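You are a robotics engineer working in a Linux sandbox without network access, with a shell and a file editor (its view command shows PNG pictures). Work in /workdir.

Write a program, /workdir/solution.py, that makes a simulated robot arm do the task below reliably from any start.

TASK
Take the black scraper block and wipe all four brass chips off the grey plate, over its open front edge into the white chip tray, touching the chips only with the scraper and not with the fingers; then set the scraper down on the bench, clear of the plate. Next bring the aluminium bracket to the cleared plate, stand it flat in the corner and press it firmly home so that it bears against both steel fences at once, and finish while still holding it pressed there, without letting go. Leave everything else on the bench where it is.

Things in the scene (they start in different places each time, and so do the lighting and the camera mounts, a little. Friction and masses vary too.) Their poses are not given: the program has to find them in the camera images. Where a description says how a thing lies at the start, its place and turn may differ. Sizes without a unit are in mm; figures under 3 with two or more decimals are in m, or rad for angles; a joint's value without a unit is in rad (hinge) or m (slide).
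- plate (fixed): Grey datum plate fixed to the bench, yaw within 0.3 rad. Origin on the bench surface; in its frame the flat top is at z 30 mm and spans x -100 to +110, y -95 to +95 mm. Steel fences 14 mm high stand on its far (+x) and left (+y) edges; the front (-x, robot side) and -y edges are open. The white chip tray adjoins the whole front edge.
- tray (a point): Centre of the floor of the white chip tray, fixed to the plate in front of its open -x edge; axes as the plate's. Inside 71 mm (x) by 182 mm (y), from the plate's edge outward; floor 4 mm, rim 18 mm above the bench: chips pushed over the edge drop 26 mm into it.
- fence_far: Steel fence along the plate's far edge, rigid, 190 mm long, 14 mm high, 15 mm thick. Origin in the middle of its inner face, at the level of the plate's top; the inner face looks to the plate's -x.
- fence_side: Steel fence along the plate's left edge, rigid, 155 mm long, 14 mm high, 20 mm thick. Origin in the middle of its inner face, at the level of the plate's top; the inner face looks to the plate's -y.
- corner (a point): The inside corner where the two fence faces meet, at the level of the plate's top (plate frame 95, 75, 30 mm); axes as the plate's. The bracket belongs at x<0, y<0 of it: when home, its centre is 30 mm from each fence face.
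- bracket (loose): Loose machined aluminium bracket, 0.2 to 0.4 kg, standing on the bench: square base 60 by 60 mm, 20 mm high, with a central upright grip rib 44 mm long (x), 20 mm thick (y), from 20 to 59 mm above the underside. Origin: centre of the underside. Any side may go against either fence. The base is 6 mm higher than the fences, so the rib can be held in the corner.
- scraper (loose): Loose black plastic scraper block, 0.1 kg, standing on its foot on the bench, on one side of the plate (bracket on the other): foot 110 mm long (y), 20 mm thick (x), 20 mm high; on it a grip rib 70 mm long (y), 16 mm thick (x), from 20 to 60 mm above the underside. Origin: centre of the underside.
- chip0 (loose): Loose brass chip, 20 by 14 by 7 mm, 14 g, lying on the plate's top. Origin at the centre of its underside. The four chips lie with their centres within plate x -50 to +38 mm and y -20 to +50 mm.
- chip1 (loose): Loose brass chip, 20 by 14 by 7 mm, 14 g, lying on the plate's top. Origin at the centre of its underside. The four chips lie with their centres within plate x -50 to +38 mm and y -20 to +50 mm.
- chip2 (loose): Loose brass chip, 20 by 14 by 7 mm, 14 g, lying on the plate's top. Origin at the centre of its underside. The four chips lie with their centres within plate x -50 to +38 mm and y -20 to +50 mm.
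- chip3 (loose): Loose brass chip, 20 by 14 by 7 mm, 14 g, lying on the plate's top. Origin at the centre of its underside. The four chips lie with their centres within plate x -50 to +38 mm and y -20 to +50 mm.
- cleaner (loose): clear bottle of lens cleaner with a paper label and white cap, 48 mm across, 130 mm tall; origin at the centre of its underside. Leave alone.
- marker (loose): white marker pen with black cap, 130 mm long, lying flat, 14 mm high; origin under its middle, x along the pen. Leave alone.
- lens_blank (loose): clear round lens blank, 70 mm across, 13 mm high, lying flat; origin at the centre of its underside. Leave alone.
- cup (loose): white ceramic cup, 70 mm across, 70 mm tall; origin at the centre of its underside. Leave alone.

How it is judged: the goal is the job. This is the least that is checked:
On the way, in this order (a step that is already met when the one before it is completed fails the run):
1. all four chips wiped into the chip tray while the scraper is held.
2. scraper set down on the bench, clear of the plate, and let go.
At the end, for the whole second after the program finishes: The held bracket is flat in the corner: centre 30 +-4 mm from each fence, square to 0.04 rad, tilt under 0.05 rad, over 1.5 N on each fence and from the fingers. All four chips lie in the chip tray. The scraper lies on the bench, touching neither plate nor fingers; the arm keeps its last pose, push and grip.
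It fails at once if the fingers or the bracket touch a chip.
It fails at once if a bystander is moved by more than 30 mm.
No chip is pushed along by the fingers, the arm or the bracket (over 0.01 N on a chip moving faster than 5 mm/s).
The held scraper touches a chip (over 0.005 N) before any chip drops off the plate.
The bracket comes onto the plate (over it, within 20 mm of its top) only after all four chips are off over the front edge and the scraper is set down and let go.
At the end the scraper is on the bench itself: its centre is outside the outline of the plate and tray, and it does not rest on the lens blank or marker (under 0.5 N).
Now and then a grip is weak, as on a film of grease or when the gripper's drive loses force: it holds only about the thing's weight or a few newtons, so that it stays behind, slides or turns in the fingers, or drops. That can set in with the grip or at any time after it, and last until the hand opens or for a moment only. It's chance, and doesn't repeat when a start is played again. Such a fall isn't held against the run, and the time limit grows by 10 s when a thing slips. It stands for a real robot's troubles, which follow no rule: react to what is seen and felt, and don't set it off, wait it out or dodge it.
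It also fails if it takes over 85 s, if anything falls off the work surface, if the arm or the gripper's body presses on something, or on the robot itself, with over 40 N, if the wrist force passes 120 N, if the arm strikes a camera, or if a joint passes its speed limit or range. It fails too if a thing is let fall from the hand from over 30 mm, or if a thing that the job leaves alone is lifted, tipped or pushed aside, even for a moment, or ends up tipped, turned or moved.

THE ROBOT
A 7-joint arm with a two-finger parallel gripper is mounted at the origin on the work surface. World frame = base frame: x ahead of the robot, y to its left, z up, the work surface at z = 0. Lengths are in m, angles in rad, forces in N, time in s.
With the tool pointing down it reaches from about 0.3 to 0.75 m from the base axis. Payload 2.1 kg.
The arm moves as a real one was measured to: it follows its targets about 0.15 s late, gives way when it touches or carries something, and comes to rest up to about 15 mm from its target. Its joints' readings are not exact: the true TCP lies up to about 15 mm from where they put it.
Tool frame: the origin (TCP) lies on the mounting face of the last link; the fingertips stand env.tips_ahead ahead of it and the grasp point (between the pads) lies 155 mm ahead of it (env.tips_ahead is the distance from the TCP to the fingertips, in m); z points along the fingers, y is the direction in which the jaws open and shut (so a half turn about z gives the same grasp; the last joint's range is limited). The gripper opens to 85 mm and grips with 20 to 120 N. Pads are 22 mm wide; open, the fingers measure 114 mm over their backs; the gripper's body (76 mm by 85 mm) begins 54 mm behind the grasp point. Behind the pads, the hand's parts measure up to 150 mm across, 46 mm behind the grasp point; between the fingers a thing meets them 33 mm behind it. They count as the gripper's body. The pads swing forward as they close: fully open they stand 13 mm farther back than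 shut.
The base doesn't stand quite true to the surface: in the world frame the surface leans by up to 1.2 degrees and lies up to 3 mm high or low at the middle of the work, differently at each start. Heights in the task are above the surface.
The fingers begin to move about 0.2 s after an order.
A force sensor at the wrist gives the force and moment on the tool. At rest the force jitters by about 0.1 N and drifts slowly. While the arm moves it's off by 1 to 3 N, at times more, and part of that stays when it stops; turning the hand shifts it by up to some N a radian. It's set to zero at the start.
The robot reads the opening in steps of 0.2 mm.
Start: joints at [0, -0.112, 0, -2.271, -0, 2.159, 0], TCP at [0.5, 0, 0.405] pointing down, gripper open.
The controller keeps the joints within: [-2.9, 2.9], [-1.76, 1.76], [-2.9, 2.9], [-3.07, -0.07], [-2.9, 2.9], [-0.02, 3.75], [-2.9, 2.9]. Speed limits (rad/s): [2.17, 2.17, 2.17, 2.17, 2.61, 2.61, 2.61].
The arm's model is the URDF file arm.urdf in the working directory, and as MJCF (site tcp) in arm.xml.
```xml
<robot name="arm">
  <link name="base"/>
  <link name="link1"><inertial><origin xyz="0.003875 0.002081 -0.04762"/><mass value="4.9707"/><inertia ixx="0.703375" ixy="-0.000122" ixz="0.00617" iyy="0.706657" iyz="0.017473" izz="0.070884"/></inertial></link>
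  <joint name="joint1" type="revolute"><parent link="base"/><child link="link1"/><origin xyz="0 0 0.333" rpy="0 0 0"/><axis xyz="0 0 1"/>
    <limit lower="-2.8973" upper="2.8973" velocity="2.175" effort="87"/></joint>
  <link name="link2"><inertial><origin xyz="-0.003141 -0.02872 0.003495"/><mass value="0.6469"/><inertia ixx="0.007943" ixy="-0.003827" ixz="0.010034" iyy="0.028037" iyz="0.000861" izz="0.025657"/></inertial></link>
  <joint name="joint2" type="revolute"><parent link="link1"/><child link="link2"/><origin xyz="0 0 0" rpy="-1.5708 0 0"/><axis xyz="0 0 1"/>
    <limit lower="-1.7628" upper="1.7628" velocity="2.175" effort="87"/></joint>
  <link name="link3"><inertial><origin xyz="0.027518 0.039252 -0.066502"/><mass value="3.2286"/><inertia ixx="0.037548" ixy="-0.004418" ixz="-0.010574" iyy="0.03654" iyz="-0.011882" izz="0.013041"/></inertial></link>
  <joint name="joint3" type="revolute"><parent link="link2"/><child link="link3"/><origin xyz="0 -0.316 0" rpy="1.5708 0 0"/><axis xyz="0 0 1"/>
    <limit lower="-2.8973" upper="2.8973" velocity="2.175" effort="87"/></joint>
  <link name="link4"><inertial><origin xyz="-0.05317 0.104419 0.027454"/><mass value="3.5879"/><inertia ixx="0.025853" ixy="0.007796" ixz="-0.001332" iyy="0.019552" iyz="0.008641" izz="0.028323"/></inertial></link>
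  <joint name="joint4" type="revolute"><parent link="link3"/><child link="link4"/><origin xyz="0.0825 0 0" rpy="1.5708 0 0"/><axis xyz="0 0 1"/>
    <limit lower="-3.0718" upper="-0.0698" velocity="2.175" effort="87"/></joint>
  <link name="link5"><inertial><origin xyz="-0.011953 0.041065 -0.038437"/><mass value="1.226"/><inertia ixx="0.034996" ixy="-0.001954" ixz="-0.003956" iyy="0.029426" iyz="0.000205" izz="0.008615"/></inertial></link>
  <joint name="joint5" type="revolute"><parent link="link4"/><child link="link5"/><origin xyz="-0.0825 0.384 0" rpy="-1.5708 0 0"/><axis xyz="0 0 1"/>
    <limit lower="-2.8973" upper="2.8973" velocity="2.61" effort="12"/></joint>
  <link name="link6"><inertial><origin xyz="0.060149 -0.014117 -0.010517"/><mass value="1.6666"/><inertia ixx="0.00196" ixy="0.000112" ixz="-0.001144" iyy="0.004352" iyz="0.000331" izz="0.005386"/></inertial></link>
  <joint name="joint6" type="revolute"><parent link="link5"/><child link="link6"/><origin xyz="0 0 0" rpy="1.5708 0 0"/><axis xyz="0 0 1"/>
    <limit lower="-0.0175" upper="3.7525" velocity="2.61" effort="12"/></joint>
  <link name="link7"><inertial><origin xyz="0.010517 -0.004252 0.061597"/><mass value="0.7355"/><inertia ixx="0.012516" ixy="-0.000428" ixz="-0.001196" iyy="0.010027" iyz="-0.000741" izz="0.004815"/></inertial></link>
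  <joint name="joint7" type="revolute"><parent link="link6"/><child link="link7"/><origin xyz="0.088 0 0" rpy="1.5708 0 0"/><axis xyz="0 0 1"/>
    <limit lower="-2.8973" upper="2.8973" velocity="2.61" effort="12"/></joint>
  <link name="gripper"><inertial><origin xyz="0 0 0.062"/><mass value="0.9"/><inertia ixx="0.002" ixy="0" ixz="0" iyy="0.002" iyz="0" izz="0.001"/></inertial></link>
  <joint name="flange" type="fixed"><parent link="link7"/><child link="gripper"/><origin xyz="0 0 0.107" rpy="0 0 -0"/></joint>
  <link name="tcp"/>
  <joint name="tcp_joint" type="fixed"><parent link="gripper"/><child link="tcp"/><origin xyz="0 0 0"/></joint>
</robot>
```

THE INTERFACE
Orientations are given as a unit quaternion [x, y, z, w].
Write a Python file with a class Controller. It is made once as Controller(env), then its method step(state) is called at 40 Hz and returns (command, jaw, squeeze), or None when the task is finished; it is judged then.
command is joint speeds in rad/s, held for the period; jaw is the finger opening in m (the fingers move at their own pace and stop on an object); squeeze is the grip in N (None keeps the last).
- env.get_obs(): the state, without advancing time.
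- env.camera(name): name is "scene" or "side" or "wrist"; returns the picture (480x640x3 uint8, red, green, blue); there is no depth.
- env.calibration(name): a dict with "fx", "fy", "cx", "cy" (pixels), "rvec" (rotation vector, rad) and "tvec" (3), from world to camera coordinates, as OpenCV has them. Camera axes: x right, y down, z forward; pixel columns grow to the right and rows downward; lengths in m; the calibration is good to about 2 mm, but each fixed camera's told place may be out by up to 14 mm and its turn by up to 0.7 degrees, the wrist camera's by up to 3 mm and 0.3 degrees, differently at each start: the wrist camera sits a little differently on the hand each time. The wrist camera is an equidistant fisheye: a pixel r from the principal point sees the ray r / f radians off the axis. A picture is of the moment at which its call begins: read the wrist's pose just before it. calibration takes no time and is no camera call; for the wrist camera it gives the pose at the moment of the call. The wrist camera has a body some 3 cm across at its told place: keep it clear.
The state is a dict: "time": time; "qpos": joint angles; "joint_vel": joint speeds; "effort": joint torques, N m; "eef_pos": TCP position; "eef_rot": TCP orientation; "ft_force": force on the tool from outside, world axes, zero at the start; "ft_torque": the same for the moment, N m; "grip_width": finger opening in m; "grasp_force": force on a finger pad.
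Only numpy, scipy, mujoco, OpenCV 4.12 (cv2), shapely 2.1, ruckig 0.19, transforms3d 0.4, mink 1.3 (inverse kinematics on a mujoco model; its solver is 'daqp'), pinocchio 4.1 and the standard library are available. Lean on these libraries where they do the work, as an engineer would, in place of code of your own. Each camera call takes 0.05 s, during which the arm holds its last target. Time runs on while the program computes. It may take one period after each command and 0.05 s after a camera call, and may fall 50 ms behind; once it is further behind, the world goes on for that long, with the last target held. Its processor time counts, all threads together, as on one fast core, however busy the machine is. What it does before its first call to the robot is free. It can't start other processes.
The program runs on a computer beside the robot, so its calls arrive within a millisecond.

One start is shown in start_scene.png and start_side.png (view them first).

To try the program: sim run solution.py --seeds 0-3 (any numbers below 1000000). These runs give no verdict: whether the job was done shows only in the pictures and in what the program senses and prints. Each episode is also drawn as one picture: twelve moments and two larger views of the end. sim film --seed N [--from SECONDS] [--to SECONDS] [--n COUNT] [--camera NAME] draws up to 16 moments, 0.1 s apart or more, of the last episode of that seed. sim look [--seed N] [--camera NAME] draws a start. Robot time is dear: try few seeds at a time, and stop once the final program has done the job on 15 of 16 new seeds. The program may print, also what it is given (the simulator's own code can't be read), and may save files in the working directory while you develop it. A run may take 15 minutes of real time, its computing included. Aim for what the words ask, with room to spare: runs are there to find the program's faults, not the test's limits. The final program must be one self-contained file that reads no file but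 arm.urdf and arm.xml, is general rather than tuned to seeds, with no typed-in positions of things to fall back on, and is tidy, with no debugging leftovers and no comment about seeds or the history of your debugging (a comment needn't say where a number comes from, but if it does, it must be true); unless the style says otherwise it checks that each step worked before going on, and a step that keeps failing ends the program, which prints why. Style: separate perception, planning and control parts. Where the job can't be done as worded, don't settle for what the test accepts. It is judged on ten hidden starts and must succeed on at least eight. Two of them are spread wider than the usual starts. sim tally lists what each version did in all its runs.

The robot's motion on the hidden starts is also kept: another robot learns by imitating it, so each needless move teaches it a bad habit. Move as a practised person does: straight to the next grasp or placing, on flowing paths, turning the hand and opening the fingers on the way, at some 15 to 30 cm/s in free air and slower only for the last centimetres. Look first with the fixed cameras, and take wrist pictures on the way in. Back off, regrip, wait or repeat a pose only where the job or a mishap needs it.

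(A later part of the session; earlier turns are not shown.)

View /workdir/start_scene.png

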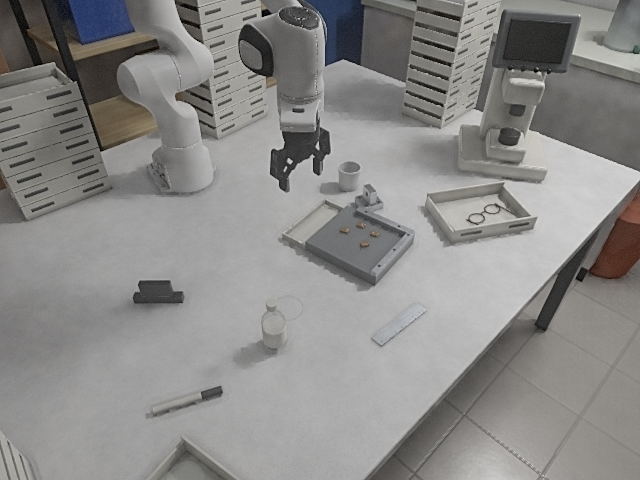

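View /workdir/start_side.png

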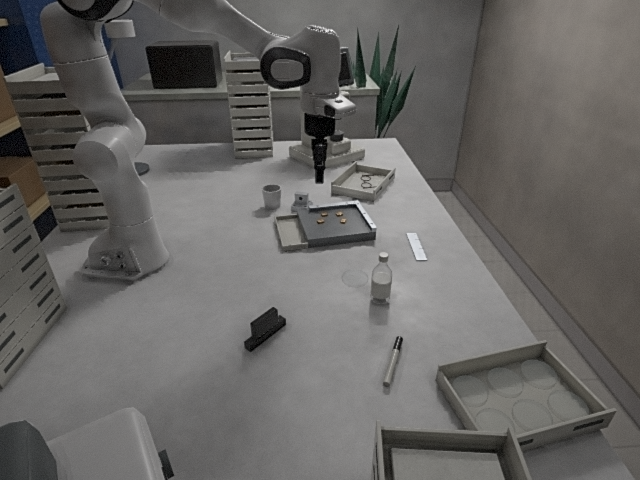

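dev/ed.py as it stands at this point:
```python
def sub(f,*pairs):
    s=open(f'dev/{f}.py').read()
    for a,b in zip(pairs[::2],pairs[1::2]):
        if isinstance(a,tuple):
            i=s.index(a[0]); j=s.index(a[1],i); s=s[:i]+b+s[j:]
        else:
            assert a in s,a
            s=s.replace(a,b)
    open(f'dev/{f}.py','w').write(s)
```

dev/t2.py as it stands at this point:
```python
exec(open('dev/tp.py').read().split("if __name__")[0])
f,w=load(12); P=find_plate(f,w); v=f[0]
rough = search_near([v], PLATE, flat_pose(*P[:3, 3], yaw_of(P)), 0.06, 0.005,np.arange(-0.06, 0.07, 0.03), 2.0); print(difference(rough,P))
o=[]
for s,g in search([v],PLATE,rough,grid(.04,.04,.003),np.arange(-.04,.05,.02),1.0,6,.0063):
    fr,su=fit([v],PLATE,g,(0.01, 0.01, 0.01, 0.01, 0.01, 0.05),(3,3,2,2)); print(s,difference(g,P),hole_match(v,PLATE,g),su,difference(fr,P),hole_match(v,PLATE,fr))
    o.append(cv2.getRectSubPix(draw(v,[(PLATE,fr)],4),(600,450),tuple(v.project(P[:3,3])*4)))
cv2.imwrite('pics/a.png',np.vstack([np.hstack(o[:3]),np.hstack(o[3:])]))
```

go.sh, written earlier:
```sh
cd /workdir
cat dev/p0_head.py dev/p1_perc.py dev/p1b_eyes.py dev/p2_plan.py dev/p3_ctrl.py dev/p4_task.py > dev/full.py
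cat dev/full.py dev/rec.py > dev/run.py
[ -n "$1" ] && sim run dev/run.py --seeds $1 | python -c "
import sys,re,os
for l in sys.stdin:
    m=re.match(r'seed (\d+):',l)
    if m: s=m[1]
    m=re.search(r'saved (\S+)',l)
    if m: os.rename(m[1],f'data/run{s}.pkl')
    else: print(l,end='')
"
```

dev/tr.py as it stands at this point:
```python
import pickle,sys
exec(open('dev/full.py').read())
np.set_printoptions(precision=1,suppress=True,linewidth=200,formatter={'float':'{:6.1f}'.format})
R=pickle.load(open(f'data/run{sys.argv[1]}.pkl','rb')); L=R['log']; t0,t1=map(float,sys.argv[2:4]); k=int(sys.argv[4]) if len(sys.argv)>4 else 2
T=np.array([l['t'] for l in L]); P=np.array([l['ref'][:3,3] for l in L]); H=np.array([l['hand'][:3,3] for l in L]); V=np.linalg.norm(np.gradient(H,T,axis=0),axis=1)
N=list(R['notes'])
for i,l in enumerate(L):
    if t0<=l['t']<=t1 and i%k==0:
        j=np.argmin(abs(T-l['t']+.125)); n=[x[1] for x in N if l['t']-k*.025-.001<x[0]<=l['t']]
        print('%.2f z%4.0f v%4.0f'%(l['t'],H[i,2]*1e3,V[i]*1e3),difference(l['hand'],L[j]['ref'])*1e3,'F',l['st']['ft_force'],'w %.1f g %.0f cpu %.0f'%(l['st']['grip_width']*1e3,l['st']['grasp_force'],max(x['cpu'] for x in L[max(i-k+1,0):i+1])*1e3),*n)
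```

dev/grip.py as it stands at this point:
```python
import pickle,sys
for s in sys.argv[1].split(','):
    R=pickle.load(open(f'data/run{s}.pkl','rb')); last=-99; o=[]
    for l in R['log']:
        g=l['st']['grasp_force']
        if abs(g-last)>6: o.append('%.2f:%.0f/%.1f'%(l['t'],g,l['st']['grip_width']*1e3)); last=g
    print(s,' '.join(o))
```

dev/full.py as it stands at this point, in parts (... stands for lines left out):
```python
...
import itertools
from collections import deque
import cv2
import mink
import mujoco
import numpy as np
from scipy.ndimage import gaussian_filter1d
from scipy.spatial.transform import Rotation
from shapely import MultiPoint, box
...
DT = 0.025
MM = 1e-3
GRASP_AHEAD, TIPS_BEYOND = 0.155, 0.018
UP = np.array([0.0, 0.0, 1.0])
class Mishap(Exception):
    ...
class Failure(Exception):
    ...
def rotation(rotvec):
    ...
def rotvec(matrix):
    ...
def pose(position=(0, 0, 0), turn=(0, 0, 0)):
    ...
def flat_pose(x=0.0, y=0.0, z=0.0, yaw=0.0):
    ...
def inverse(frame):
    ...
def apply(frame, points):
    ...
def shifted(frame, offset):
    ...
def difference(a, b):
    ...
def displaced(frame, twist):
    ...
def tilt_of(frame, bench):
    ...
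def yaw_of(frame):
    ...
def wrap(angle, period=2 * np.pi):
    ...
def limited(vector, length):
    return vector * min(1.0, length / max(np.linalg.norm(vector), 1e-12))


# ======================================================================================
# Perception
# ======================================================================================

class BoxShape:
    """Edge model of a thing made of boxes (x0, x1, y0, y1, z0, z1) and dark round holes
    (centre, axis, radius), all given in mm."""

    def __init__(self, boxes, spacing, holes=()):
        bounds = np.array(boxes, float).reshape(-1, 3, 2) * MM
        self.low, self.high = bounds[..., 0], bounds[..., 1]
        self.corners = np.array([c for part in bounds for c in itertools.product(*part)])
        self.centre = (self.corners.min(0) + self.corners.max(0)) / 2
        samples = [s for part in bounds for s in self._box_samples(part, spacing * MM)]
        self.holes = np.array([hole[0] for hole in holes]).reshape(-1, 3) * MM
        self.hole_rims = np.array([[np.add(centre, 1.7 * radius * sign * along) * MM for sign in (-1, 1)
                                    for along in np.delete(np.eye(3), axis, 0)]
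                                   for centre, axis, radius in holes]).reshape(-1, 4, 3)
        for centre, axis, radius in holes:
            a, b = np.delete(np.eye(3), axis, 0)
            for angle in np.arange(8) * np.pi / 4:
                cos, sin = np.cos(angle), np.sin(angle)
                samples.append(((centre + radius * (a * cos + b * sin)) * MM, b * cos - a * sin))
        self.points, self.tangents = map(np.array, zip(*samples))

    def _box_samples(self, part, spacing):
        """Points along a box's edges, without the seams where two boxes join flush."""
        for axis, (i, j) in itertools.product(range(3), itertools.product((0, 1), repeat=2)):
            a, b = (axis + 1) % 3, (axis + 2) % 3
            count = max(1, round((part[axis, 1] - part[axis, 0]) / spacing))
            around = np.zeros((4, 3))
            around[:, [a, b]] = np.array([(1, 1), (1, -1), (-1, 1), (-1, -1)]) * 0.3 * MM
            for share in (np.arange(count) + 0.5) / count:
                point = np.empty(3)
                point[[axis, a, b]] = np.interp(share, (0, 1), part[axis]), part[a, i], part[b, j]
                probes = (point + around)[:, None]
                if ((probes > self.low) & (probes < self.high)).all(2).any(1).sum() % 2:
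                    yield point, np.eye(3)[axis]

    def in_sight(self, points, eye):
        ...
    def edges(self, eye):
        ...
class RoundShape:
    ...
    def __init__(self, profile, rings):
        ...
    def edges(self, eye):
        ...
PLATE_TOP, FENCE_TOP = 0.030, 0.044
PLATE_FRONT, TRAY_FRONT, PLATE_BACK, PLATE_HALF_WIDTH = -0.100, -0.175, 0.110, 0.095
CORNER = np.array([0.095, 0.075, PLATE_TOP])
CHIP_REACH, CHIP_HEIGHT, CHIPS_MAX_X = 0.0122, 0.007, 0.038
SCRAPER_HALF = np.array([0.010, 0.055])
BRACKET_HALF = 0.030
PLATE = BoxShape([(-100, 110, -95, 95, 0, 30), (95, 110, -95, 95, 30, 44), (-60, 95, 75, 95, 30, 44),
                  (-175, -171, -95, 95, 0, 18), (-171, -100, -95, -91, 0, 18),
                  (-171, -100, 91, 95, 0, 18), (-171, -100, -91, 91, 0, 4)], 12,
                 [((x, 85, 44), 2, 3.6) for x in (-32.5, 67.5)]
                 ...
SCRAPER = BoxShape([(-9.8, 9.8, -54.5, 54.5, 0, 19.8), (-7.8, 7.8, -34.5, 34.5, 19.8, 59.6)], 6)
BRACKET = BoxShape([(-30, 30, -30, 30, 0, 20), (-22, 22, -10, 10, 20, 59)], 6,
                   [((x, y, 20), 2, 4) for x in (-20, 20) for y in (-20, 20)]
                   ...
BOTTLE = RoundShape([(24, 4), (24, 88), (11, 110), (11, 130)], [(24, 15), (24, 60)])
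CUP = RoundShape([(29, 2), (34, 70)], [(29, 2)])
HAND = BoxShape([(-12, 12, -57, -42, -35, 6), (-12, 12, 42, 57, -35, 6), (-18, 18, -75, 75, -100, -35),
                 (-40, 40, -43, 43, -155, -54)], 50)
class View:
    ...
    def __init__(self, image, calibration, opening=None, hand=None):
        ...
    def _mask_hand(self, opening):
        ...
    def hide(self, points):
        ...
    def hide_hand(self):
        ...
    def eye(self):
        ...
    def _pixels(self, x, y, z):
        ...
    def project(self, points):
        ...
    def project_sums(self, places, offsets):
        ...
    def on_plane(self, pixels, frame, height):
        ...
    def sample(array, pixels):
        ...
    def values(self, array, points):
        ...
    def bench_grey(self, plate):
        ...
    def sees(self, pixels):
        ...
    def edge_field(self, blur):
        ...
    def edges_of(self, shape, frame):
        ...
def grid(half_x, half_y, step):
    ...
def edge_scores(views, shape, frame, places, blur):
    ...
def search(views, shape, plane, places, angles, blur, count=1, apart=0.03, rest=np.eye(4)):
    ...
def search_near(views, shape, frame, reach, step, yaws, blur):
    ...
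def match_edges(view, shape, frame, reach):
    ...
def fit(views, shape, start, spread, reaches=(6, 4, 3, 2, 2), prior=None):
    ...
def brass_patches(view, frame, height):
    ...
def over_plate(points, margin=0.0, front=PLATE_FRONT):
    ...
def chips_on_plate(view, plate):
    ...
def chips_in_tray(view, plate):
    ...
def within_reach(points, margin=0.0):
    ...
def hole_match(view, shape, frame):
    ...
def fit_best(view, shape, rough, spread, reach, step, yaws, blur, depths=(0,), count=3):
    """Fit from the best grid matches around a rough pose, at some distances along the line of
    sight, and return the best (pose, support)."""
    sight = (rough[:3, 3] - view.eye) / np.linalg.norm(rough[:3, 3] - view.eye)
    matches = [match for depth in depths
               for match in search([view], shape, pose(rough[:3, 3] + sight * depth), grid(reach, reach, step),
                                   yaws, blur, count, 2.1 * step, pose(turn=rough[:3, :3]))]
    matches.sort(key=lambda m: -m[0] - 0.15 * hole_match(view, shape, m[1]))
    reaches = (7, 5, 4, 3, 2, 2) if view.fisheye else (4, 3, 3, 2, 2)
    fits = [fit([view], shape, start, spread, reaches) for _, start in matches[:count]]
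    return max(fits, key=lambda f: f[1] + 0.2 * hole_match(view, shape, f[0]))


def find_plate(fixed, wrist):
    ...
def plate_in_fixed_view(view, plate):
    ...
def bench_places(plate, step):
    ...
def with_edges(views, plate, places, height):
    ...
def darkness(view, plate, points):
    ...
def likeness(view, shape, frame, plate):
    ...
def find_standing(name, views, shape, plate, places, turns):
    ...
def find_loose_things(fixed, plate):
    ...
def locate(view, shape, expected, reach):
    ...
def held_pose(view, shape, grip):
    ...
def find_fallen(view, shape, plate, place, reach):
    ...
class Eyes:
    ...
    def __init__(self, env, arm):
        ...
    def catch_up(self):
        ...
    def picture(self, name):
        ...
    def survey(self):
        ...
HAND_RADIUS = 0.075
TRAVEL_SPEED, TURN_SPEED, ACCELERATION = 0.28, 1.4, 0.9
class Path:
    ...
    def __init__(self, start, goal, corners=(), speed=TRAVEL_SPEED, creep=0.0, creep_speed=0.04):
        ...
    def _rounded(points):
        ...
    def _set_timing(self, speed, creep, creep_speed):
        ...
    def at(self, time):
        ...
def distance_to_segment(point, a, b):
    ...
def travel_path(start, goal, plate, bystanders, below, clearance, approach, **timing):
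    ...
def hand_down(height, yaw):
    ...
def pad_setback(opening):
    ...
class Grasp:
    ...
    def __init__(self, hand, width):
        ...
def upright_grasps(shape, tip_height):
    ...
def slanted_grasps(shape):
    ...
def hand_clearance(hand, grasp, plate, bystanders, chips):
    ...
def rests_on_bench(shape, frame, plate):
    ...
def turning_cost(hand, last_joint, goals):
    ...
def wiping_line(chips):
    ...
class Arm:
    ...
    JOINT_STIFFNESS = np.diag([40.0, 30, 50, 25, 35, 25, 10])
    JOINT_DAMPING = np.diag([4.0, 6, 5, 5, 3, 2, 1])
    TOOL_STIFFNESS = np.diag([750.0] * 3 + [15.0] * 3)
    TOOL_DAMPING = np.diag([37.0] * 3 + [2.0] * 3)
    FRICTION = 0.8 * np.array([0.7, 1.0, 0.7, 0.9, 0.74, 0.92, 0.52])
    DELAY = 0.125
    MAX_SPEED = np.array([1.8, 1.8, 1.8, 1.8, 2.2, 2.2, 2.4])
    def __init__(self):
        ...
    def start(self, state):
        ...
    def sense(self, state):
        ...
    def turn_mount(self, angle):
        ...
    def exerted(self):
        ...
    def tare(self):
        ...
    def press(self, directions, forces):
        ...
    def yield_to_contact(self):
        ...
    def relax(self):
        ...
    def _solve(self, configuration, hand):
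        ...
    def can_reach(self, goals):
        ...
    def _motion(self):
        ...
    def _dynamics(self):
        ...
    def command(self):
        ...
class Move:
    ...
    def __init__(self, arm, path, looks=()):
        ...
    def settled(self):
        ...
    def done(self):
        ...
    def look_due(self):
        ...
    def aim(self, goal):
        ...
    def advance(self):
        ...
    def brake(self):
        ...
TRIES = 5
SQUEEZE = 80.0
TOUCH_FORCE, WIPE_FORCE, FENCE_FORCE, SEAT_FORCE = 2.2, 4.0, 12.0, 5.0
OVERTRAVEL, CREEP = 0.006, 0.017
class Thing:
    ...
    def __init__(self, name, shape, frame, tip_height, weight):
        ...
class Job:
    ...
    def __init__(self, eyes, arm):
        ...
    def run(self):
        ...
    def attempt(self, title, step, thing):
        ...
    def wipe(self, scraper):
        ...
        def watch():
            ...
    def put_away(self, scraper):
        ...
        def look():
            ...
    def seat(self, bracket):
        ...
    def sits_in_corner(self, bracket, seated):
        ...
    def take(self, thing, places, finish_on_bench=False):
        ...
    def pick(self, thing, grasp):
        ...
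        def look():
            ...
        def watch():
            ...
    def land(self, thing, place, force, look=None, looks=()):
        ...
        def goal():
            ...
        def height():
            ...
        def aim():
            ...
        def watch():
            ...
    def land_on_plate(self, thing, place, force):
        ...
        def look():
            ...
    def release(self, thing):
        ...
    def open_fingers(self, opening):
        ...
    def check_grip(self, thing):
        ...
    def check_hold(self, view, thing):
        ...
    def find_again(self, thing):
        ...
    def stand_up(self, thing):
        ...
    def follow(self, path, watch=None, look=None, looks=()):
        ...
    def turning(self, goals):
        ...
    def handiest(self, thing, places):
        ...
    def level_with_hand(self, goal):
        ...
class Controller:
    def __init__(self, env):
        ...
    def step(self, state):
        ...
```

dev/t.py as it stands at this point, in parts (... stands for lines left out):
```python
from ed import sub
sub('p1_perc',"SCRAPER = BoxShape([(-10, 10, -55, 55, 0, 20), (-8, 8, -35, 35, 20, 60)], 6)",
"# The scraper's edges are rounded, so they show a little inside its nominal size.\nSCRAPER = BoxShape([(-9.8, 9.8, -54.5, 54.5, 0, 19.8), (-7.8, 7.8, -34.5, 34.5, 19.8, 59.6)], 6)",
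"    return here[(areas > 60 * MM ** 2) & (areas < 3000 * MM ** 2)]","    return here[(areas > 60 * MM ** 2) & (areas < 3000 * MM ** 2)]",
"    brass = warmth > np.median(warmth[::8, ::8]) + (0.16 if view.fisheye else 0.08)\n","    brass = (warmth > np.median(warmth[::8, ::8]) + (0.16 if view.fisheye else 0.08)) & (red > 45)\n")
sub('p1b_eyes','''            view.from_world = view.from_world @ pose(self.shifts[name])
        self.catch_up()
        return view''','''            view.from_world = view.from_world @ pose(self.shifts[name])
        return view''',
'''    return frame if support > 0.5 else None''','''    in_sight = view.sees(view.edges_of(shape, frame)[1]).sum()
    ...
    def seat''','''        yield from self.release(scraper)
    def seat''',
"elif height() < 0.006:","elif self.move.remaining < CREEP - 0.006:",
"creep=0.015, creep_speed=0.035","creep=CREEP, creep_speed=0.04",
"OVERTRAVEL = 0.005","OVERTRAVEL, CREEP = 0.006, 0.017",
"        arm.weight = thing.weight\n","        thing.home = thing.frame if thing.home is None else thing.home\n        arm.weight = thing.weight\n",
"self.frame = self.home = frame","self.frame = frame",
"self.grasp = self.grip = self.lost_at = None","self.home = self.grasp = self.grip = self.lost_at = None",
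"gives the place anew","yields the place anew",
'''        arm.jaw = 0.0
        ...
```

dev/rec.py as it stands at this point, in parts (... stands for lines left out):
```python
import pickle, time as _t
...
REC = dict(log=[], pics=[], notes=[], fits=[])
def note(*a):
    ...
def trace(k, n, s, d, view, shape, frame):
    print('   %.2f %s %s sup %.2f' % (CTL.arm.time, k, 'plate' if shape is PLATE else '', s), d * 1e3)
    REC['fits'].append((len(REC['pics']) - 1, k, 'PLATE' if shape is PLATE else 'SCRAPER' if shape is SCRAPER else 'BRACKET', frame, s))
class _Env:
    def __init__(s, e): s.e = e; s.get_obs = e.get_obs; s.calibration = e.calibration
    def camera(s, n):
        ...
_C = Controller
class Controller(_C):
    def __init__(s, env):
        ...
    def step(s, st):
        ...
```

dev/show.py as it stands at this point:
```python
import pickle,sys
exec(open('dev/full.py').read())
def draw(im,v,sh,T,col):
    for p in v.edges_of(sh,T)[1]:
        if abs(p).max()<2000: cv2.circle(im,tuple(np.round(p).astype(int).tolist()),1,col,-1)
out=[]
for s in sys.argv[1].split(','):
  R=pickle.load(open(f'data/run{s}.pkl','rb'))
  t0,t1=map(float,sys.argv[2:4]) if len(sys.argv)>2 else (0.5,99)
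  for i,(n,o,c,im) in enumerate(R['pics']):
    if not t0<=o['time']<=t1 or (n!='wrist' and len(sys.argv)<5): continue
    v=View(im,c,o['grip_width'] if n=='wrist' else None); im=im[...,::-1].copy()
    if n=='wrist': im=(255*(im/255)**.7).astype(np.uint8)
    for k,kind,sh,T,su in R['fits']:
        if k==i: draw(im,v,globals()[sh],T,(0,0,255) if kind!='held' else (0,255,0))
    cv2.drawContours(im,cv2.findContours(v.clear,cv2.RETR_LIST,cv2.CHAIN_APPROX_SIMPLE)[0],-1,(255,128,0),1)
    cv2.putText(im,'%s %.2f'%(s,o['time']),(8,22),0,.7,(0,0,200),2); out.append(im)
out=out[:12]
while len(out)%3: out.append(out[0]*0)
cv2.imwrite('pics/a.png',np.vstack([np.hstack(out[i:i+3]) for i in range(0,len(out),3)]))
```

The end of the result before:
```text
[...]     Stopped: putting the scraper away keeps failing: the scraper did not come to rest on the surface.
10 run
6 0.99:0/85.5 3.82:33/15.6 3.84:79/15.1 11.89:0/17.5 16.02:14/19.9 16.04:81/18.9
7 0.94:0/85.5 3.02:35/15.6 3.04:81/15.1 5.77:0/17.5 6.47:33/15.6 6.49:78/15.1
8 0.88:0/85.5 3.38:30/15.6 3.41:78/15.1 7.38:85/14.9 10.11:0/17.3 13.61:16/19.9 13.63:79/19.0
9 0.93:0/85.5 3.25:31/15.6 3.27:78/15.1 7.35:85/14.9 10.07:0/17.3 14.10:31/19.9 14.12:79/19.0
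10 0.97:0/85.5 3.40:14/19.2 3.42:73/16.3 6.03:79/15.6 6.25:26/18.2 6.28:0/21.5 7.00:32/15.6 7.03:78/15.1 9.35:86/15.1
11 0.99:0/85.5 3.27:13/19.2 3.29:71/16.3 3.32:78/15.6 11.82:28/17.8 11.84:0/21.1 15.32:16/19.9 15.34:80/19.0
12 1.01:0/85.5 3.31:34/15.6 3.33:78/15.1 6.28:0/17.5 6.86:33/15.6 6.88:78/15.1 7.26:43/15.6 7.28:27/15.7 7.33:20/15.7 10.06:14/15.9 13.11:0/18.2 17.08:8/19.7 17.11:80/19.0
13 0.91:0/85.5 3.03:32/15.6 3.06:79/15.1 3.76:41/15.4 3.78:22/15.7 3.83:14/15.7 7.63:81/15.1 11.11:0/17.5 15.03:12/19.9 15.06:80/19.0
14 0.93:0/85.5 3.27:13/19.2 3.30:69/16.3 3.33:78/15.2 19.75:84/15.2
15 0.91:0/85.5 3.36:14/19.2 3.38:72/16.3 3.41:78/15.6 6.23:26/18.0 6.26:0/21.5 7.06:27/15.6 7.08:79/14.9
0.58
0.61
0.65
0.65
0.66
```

```bash
cd /workdir; grep -e held -e '^seed.*ran' data/o.txt | cut -c1-100 | awk '/seed/||$1<12.5'; python dev/show.py 7,10,15,11 2 5.3
```

View /workdir/pics/a.png

```text
seed 6: ran (21.22 s, 0.84 s of it while the program computed)
       6.02 held  sup 0.82 [ -0.4  -2.   -0.   -0.1   0.    0.    2.  675.6]
       10.74 held  sup 0.83 [  0.2  -0.1   0.8  -0.1   0.1  -0.2   0.8 623.3]
seed 7: ran (25.32 s, 0.79 s of it while the program computed)
       4.62 held  sup 0.87 [ -3.6   0.5  -6.   -0.5  -5.5  -0.2   7.3 586.3]
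       4.87 held  sup 0.83 [  0.1  -0.   -0.   -0.2  -0.   -0.1   0.1 627.9]
       10.92 held  sup 0.79 [ -0.4   0.3  -0.6  -0.   -0.1  -0.1   0.8 630.7]
seed 8: ran (18.63 s, 0.73 s of it while the program computed)
       4.98 held  sup 0.76 [  0.8   0.1  -1.3  -0.4  -4.    0.    1.8 690.4]
       9.06 held  sup 0.80 [ -0.3  -0.    0.1  -0.1   0.   -0.    0.4 669.9]
seed 9: ran (19.9 s, 0.78 s of it while the program computed)
       5.00 held  sup 0.73 [ -0.7  -1.4  -0.2  -0.1  -0.    0.1   1.6 614.1]
       8.97 held  sup 0.83 [ -0.1  -0.1  -0.   -0.1  -0.   -0.1   0.1 623.4]
seed 10: ran (26.2 s, 0.82 s of it while the program computed)
       4.97 held  sup 0.83 [ -4.8   1.1  -5.   -0.5  -7.2  -0.    7.3 674.8]
       5.22 held  sup 0.86 [  0.    0.   -0.1  -0.2  -0.1  -0.    0.2 649.4]
       11.12 held  sup 0.80 [  0.4   0.3  -0.5  -0.1  -0.   -0.    0.7 694.5]
seed 11: ran (20.22 s, 0.84 s of it while the program computed)
       4.39 held  sup 0.76 [ -1.2  -1.1  -3.9  -0.3   1.   -0.1   4.3 651.8]
       4.64 held  sup 0.69 [  0.1  -0.   -0.2  -0.1  -0.   -0.1   0.2 479.8]
       6.79 held  sup 0.74 [  0.1  -0.1   0.2  -0.    0.1  -0.    0.3 589.9]
       10.77 held  sup 0.86 [ -0.1  -0.    0.1  -0.1   0.   -0.1   0.2 699. ]
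seed 12: ran (21.53 s, 0.86 s of it while the program computed)
       5.48 held  sup 0.73 [  0.9  -0.2  -9.1   0.1  -5.1   0.    9.4 623.9]
       12.06 held  sup 0.75 [  0.8  -0.3  -0.5  -0.   -0.1  -0.    1.  673.6]
seed 13: ran (20.16 s, 0.76 s of it while the program computed)
       4.98 held  sup 0.74 [  1.   -2.7  -0.4  -0.1  -0.1   0.1   2.9 605.1]
       9.78 held  sup 0.65 [ -0.1  -0.1   0.   -0.   -0.    0.    0.2 631. ]
seed 14: ran (22.55 s, 0.78 s of it while the program computed)
       4.42 held  sup 0.72 [ -2.1  -1.6  -6.3  -0.1   0.4  -0.    6.8 642.8]
       8.25 held  sup 0.72 [ -0.2   0.    0.9  -0.2  10.3  -0.1   1.5 752.4]
       10.78 held  sup 0.69 [  0.2  -0.   -0.   -0.1   0.   -0.    0.2 691. ]
seed 15: ran (25.93 s, 0.76 s of it while the program computed)
       4.88 held  sup 0.79 [ -3.3   2.1  -6.9  -0.2   3.7  -0.1   8.1 621.9]
       5.16 held  sup 0.83 [  0.   -0.   -0.1  -0.1   0.   -0.    0.1 609.8]
       10.66 held  sup 0.75 [  0.    2.8   1.4  -0.2   3.6  -0.2   3.2 663.4]
```

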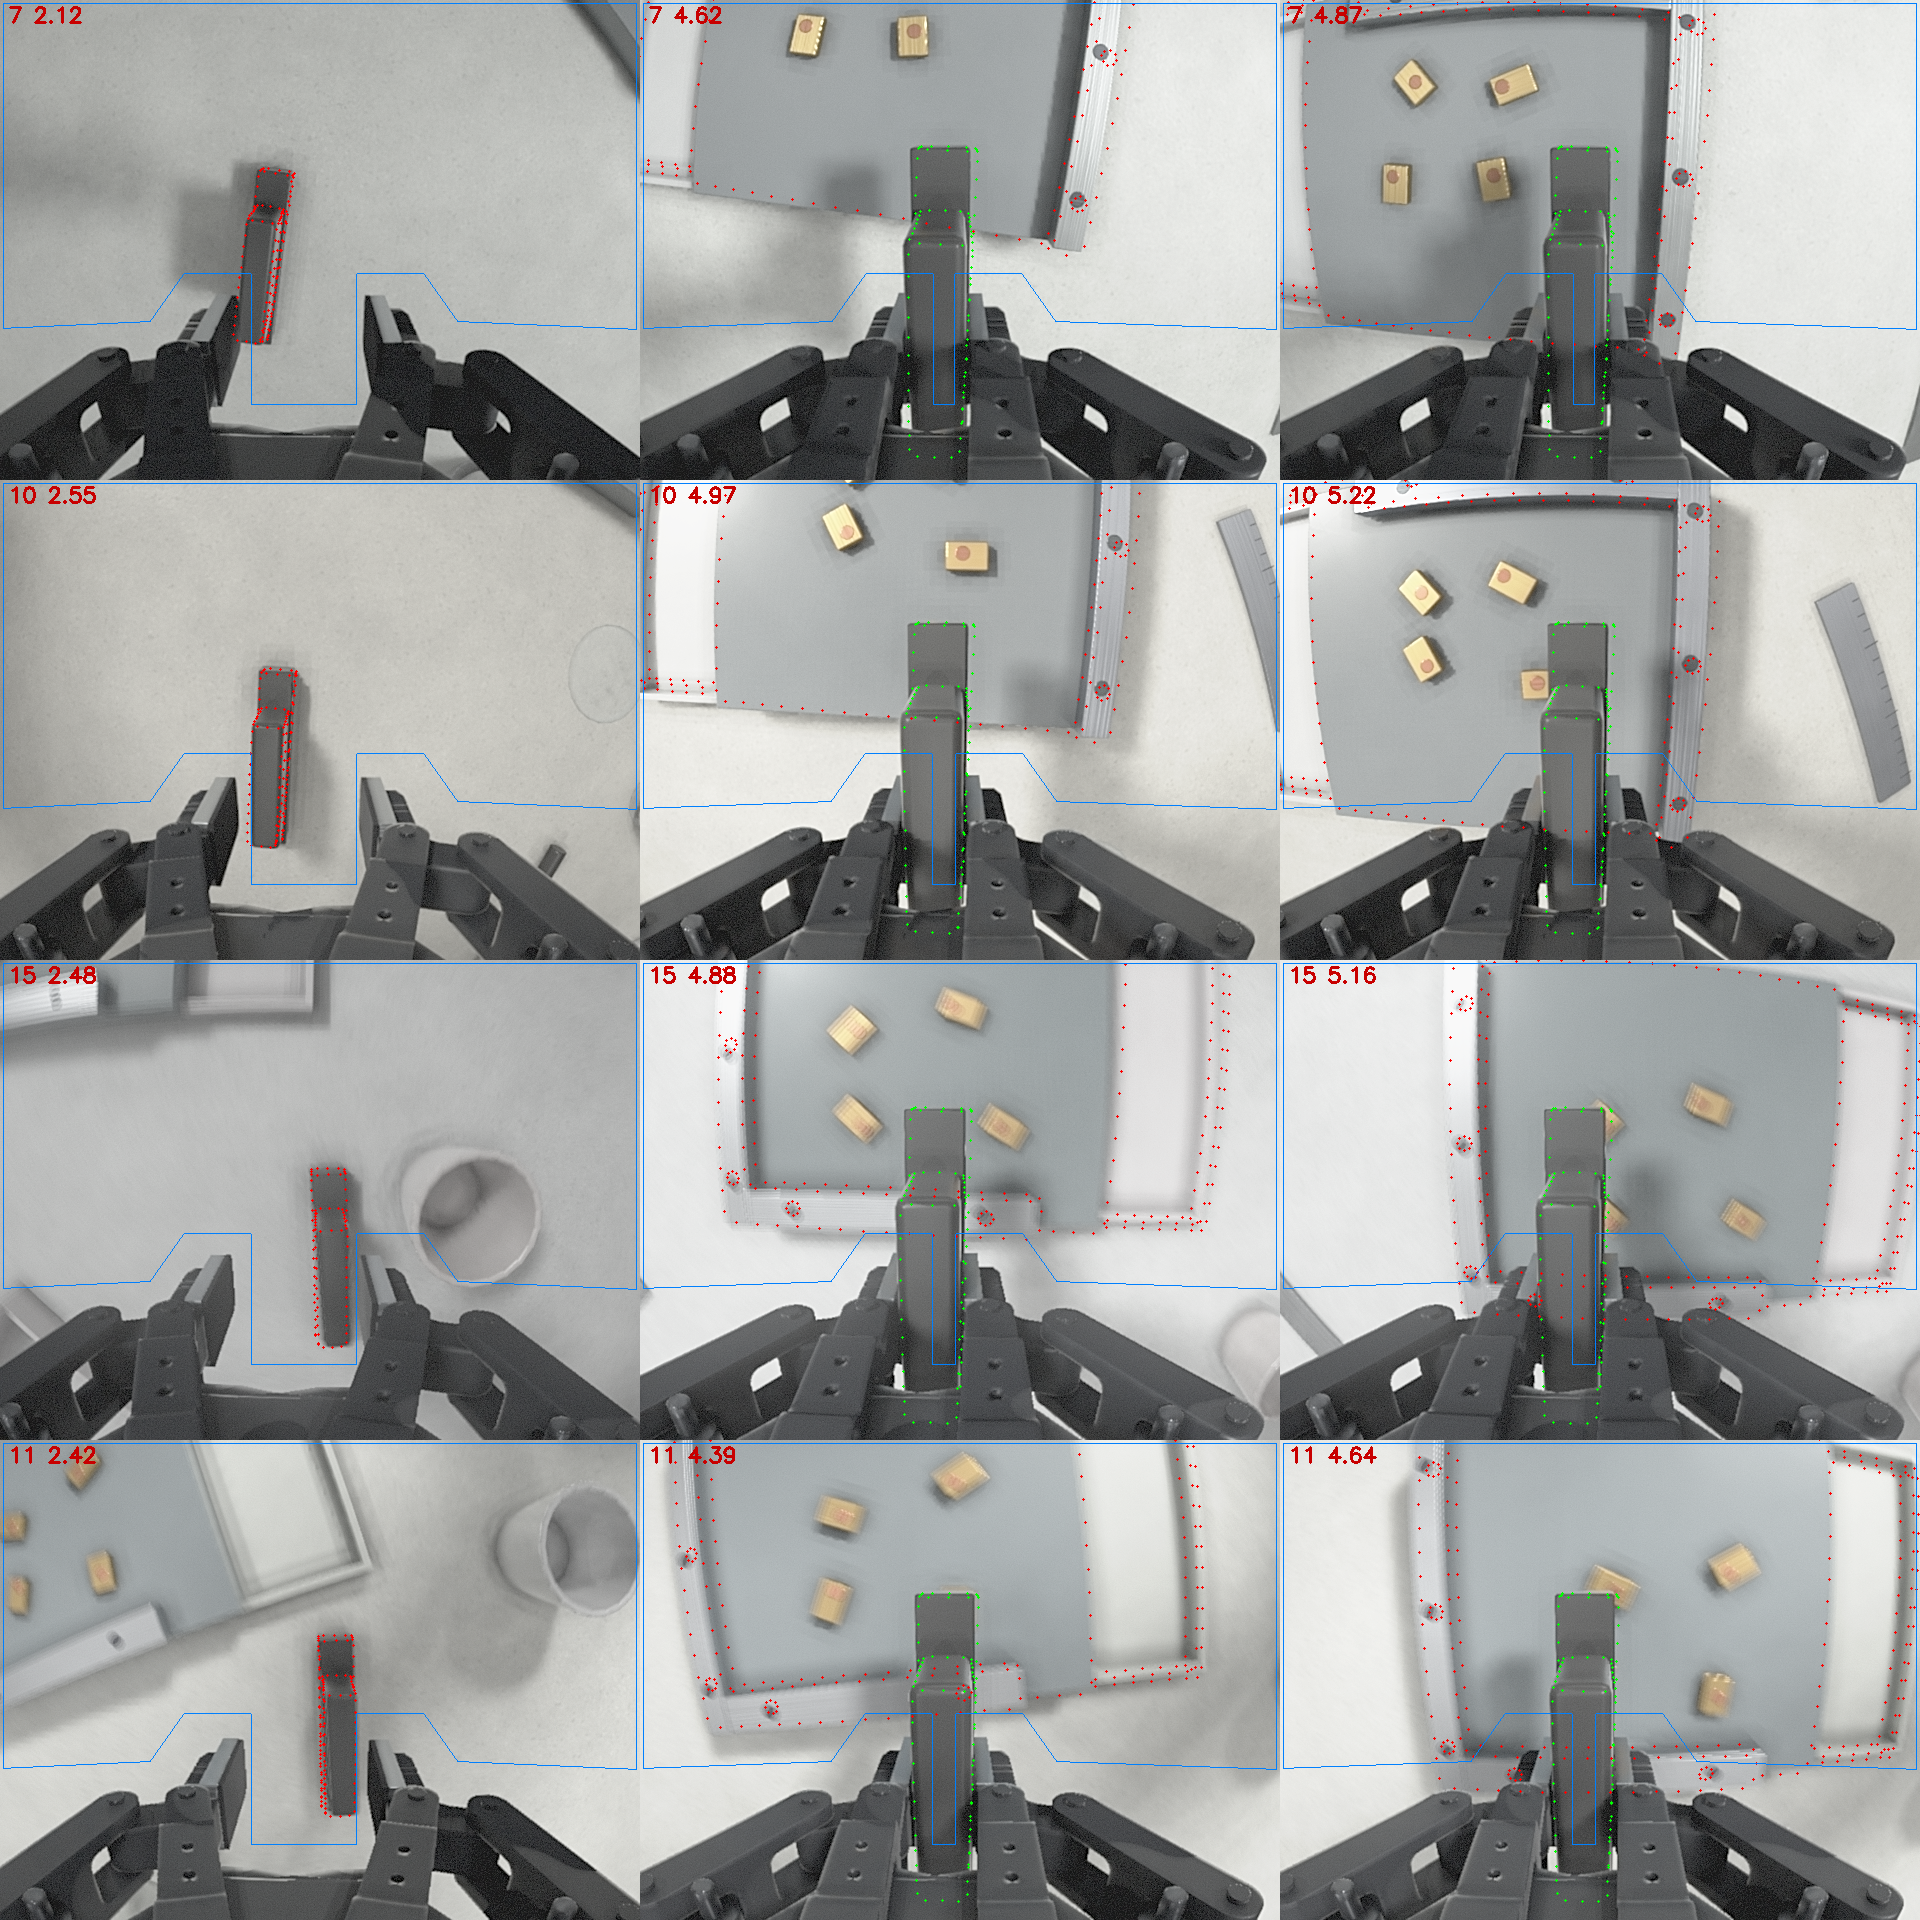

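```bash
cd /workdir; cat > dev/trs.py <<'E'
import pickle,time,sys
exec(open('dev/full.py').read())
np.set_printoptions(precision=1,suppress=True,linewidth=200)
def trace(*a): pass
m=mujoco.MjModel.from_xml_path('arm.xml'); d=mujoco.MjData(m)
class RV(View):
    k=0;t0=0
    def _pixels(s,x,y,z):
        p=View._pixels(s,x,y,z); P=np.stack([x,y,z],-1)
        for _ in range(2):
            t=s.t0+s.k*(p[...,1:]-240)/480
            Q=P-t*(s.v+np.cross(s.w,P)); p=View._pixels(s,*np.moveaxis(Q,-1,0))
        return p
S=[]
for s in range(6,16):
  R=pickle.load(open(f'data/run{s}.pkl','rb'))
  for k,kind,sh,T,su in R['fits']:
    if kind!='locate': continue
    n,o,c,im=R['pics'][k]
    d.qpos[:]=o['qpos']; mujoco.mj_forward(m,d); J=np.zeros((6,7)); Rc=rotation(c['rvec']); eye=-Rc.T@c['tvec']
    mujoco.mj_jac(m,d,J[:3],J[3:],eye,m.site_bodyid[0]); tw=J@o['joint_vel']
    if np.linalg.norm(tw[:3])<.1: continue
    v=RV(im,c,o['grip_width']); v.v=Rc@tw[:3]; v.w=Rc@tw[3:]
    for k2,kind2,sh2,T2,_ in R['fits']:
        if k2==k and kind2=='held': v.hide(apply(T2,globals()[sh2].corners))
    S.append((s,v,globals()[sh],T))
for k in (-.03,-.015,0,.01,.02,.03,.04,.05):
    r={id(PLATE):[],id(SCRAPER):[],id(BRACKET):[]}
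    for s,v,sh,T in S:
        v.k=k; f,su=fit([v],sh,T,(.01,.01,.01,.006,.006,.06),(8,7,5,4,3,2,2,2)); o,t,_=match_edges(v,sh,f,3)
        r[id(sh)].append((su,np.average(np.minimum(abs(o),2),weights=t)))
    print(k,*['%.3f %.3f'%tuple(np.mean(x,0)) for x in r.values()],sep=' | ')
E
python dev/trs.py
```

```text
-0.03 | 0.612 0.840 | 0.732 0.709 | 0.706 0.763
-0.015 | 0.650 0.790 | 0.738 0.715 | 0.698 0.749
0 | 0.642 0.803 | 0.736 0.699 | 0.689 0.743
0.01 | 0.641 0.791 | 0.730 0.686 | 0.696 0.749
0.02 | 0.629 0.813 | 0.710 0.739 | 0.689 0.762
0.03 | 0.601 0.863 | 0.699 0.742 | 0.684 0.785
0.04 | 0.565 0.915 | 0.696 0.755 | 0.664 0.812
0.05 | 0.544 0.936 | 0.682 0.775 | 0.660 0.832
```

```bash
cd /workdir; cat > dev/t.py <<'E'
import pickle
exec(open('dev/full.py').read())
out=[]
for s,which in [(7,0),(10,0),(15,0),(11,0),(12,1),(14,1),(8,0),(8,1),(13,1)]:
    R=pickle.load(open(f'data/run{s}.pkl','rb'))
    k,kind,sh,T,su=[f for f in R['fits'] if f[1]=='locate'][which]
    n,o,c,im=R['pics'][k]; v=View(im,c,o['grip_width'])
    z=4; big=cv2.resize((255*(im[...,::-1]/255)**.6).astype(np.uint8),None,fx=z,fy=z,interpolation=cv2.INTER_CUBIC)
    for p in v.edges_of(SCRAPER,T)[1]: cv2.circle(big,tuple(np.round((p+.5)*z-.5).astype(int).tolist()),1,(0,0,255),-1)
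    out.append(cv2.getRectSubPix(big,(220,900),tuple(v.project(apply(T,SCRAPER.centre))*z)))
cv2.imwrite('pics/a.png',np.hstack(out))
E
python dev/t.py; python dev/tr.py 10 2.3 3.5 2
```

View /workdir/pics/a.png

```text
2.33 z 169 v 214 [  -0.7    0.3   -1.1    0.2   -1.3   -2.9] F [   1.5    0.6   -1.0] w 43.6 g 0 cpu 1
2.38 z 164 v 228 [  -0.6    0.3   -1.0   -0.1   -1.1   -2.2] F [   1.4    0.7   -0.4] w 43.6 g 0 cpu 1
2.42 z 159 v 247 [  -0.3    0.4   -0.8   -0.6   -1.1   -1.3] F [   1.3    2.1    0.2] w 43.6 g 0 cpu 1
2.48 z 153 v 264 [   0.1    0.4   -0.5   -1.1   -1.0    0.1] F [   2.8    0.7    2.3] w 43.6 g 0 cpu 2
2.52 z 145 v 270 [   0.4    0.5   -0.2   -1.7   -0.8    1.8] F [   2.4    0.8    1.6] w 43.6 g 0 cpu 2
2.62 z 125 v 278 [   0.5    0.3    0.1   -2.8    0.2    5.2] F [   2.6    0.8    1.4] w 43.6 g 0 cpu 30
2.67 z 114 v 273 [  -0.7   -3.5   -5.9   -3.3    0.7   -2.4] F [   0.1   -0.4   -2.1] w 43.6 g 0 cpu 1
2.73 z 101 v 272 [   1.4   -0.3    1.2   -3.0    2.3   -8.0] F [   1.6    0.6   -0.4] w 43.6 g 0 cpu 1
2.77 z  89 v 253 [   1.7   -0.6    1.4   -3.0    3.0   -7.9] F [   0.7    0.8   -1.1] w 43.6 g 0 cpu 2
2.83 z  77 v 216 [   1.6   -1.0    1.2   -2.6    3.5   -5.1] F [   1.7    0.4   -2.3] w 43.6 g 0 cpu 2
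2.88 z  68 v 176 [   1.1   -1.0    0.5   -2.0    3.9   -2.0] F [   1.4    0.7   -0.3] w 43.6 g 0 cpu 1
2.92 z  60 v 139 [   0.5   -0.9   -0.1   -1.2    4.1    0.8] F [   1.1    1.0   -1.4] w 43.6 g 0 cpu 1
2.98 z  54 v 111 [  -0.1   -0.8   -0.7   -0.5    4.0    2.9] F [   1.4    1.4   -0.2] w 43.6 g 0 cpu 2
3.02 z  49 v  89 [  -0.4   -0.6   -1.0    0.0    3.6    4.3] F [   1.4    1.4   -1.1] w 43.6 g 0 cpu 2
3.08 z  45 v  68 [  -0.6   -0.5   -1.0    0.3    3.0    4.0] F [   1.9    1.0   -1.1] w 43.6 g 0 cpu 1
3.12 z  42 v  41 [  -0.5   -0.4   -0.7    0.5    2.4    3.7] F [   1.1    0.7   -1.3] w 43.6 g 0 cpu 2
3.17 z  41 v  16 [  -0.3   -0.2   -0.4    0.7    1.8    3.7] F [   1.1    0.8   -0.7] w 43.6 g 0 cpu 1
3.23 z  40 v   2 [  -0.1   -0.2   -0.1    0.6    1.4    3.7] F [   1.4    0.8   -0.1] w 43.6 g 0 cpu 1 close
3.27 z  40 v   0 [  -0.1   -0.1    0.0    0.7    1.5    3.8] F [   1.4    1.1    0.0] w 37.7 g 0 cpu 0
3.33 z  40 v   0 [  -0.1   -0.1    0.1    0.7    1.4    3.8] F [   1.5    0.9    0.2] w 30.3 g 0 cpu 2
3.38 z  40 v   1 [  -0.1   -0.1    0.1    0.7    1.4    3.8] F [   2.9    1.3    0.4] w 22.8 g 1 cpu 0
3.42 z  41 v  12 [   0.1   -0.2    0.4    0.3    0.8    3.8] F [   1.0    1.8    2.0] w 16.3 g 73 cpu 4 carry
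3.48 z  41 v   1 [   0.2   -0.3    0.6    0.1    0.6    3.9] F [   1.7    1.3    1.9] w 15.6 g 78 cpu 1 carry
```

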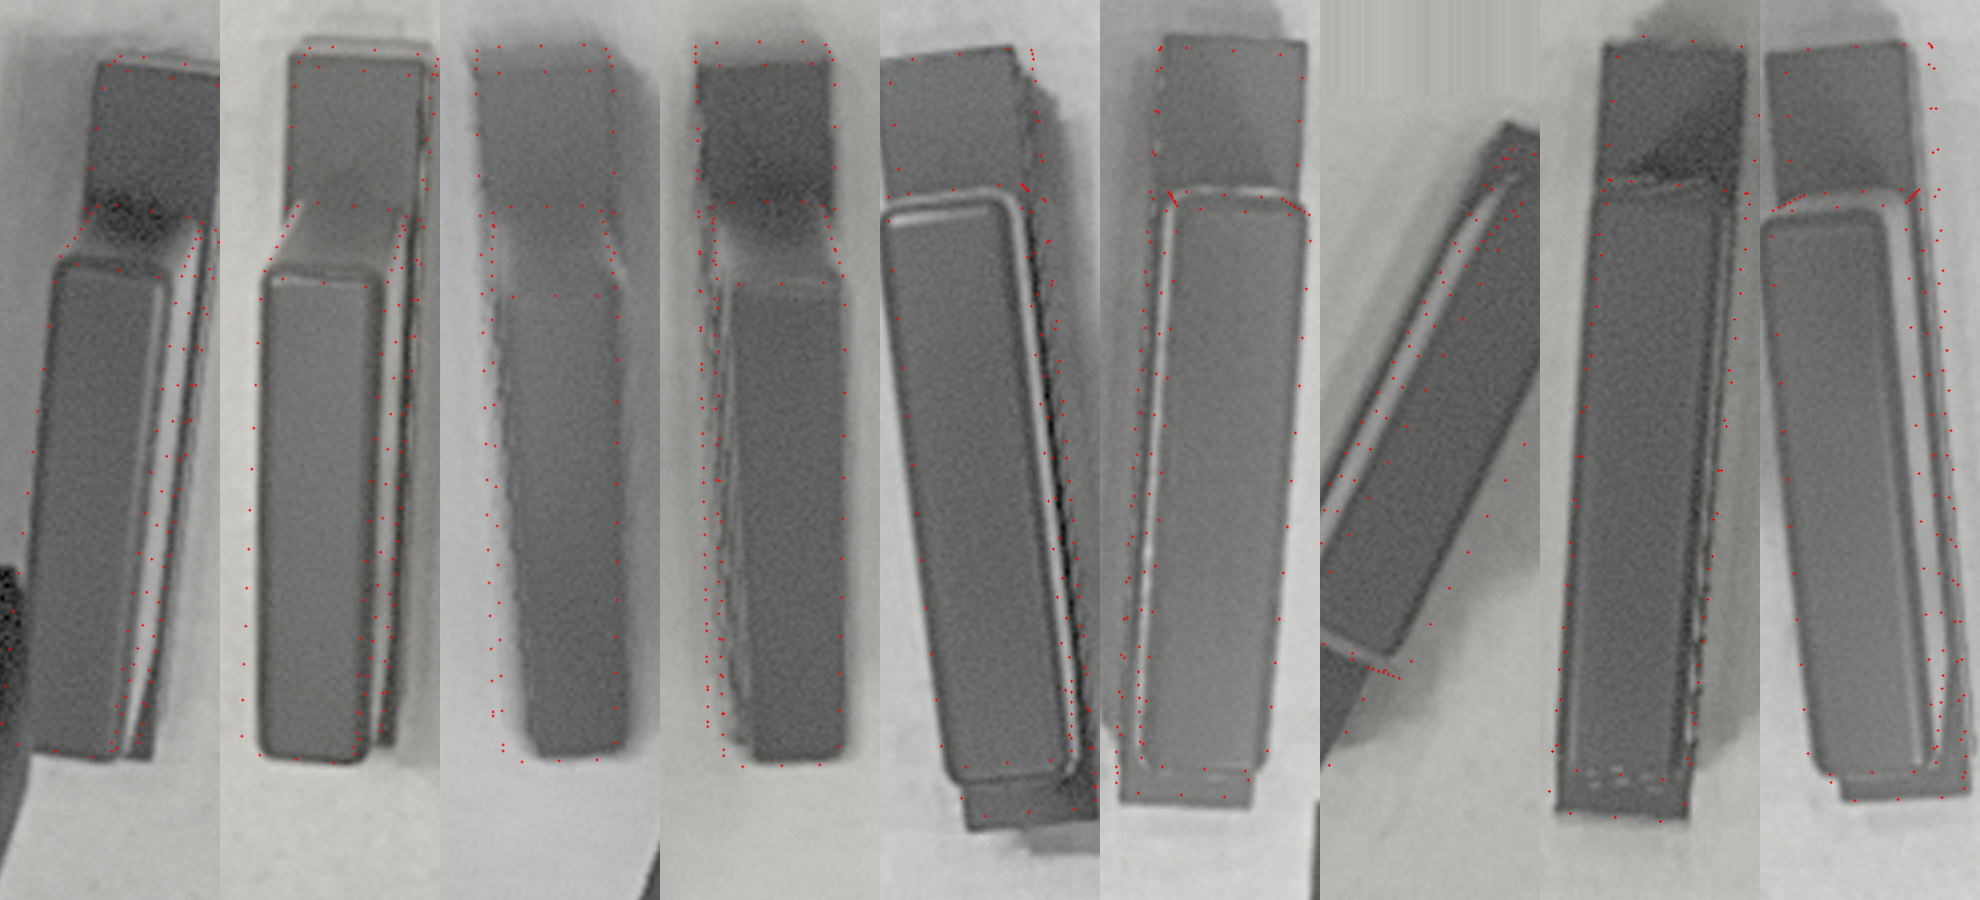

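```bash
cd /workdir; cat > dev/t.py <<'E'
from ed import sub
sub('p1_perc',"def __init__(self, boxes, spacing, holes=()):","def __init__(self, boxes, spacing, holes=(), least=1):",
"self._box_samples(part, spacing * MM)]","self._box_samples(part, spacing * MM, least)]",
"def _box_samples(self, part, spacing):","def _box_samples(self, part, spacing, least):",
"count = max(1, round(","count = max(least if axis < 2 else 1, round(",
"19.8, 59.6)], 6)","19.8, 59.6)], 8,\n                   least=9)",
"(centre, axis, radius), all given in mm.\"\"\"","(centre, axis, radius), all given in mm. Level edges get at least `least` points.\"\"\"",
"(-9.8, 9.8, -54.5, 54.5, 0, 19.8), (-7.8, 7.8, -34.5, 34.5, 19.8, 59.6)","(-10, 10, -55, 55, 0, 20), (-8, 8, -35, 35, 20, 60)",
"# The scraper's edges are rounded, so they show a little inside its nominal size.\n","",
"reaches = (7, 5, 4, 3, 2, 2) if","reaches = (8, 7, 5, 4, 3, 2) if")
sub('rec',"REC['fits'].append((","REC['fw']=REC.get('fw',{}); REC['fw'][len(REC['pics'])-1]=(view.from_world,view.hand)\n    REC['fits'].append((")
sub('show',"im=im[...,::-1].copy()\n","im=im[...,::-1].copy()\n    if i in R.get('fw',{}): v.from_world=R['fw'][i][0]\n")
E
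python dev/t.py; bash dev/go.sh; cat > dev/t2.py <<'E'
import pickle
exec(open('dev/full.py').read())
np.set_printoptions(precision=1,suppress=True,linewidth=200)
def trace(k,n,s,d,*a): global last; last=s
for s in range(2,16):
    R=pickle.load(open(f'data/run{s}.pkl','rb')); L=R['log']
    l=L[5]; tool=lambda o:pose(o['eef_pos'],Rotation.from_quat(o['eef_rot']).as_matrix()); mount=inverse(tool(l['st']))@l['hand']
    def view(k):
        n,o,c,im=R['pics'][k]; v=View(im,c,o['grip_width'],tool(o)@mount); v.from_world=v.from_world@tool(o)@flat_pose(z=.155)@inverse(v.hand); return v,o['time']
    tc=[t for t,n,*_ in R['notes'] if n=='carry'][0]; H=[l['hand'] for l in L if l['t']>=tc][0]
    loc=[];held=[]
    for k,kind,sh,T,su in R['fits']:
        if sh!='SCRAPER': continue
        v,t=view(k)
        if kind=='locate' and t<tc:
            r=[locate(v,SCRAPER,shifted(T,UP*dz),.025) for dz in(-.004,.005)]; loc.append([np.nan if f is None else (inverse(H)@f)[2,3]*1e3 for f in r])
        if kind=='held' and t<7.5:
            held.append([(inverse(v.hand)@fit([v],SCRAPER,shifted(T,UP*dz),(.003,.006,.008,.002,.002,.002),(14,12,8,5,3,2))[0])[2,3]*1e3 for dz in(-.004,.005)])
    ts=[t for t,n,*_ in R['notes'] if n=='stroke'][0]; Hs=[l['hand'] for l in L if l['t']>=ts+.25][0]
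    P=[f[3] for f in R['fits'] if f[2]=='PLATE'][-1]
    print(s,'loc',np.array(loc).ravel(),'held',np.array(held).ravel(),'contact %.1f'%((inverse(P)@Hs)[2,3]*1e3-30))
E
python dev/t2.py
```

```text
2 loc [41.9 41.7 42.1 41.8] held [51.2 42.4 42.5 42. ] contact 39.1
3 loc [40.7 42.4 40.9 40.5] held [43.7 46.  43.5 42.3] contact 39.5
4 loc [41.3 40.7 45.3 45.2] held [43.1 42.7 49.8 49.4] contact 41.3
5 loc [ nan  nan 50.5 50.3] held [49.5 46.  47.  46.3] contact 44.3
6 loc [52.  51.7 45.9 45.8] held [49.9 48.1] contact 42.1
7 loc [43.5 44.4] held [46.8 40.3 47.  40.3] contact 44.2
8 loc [60.8 49.1 48.5 48.5] held [49.4 48.7] contact 46.1
9 loc [51.  50.8 48.4 48.4] held [47.  45.8] contact 44.0
10 loc [42.6 42.5] held [49.8 40.7 46.8 40.8] contact 44.0
11 loc [46.7 46.6] held [47.4 41.7 47.1 41.2 45.  38.5] contact 40.2
12 loc [47.5 45.8 43.1 42.1] held [37.1 36.8] contact 38.9
13 loc [49.4 49.3 48.7 48.6] held [48.8 46.6] contact 39.3
14 loc [42.5 42.2 39.7 39.6] held [44.4 44.8] contact 41.6
15 loc [46.1 46. ] held [38.8 38.2 38.6 37.9] contact 51.2
```

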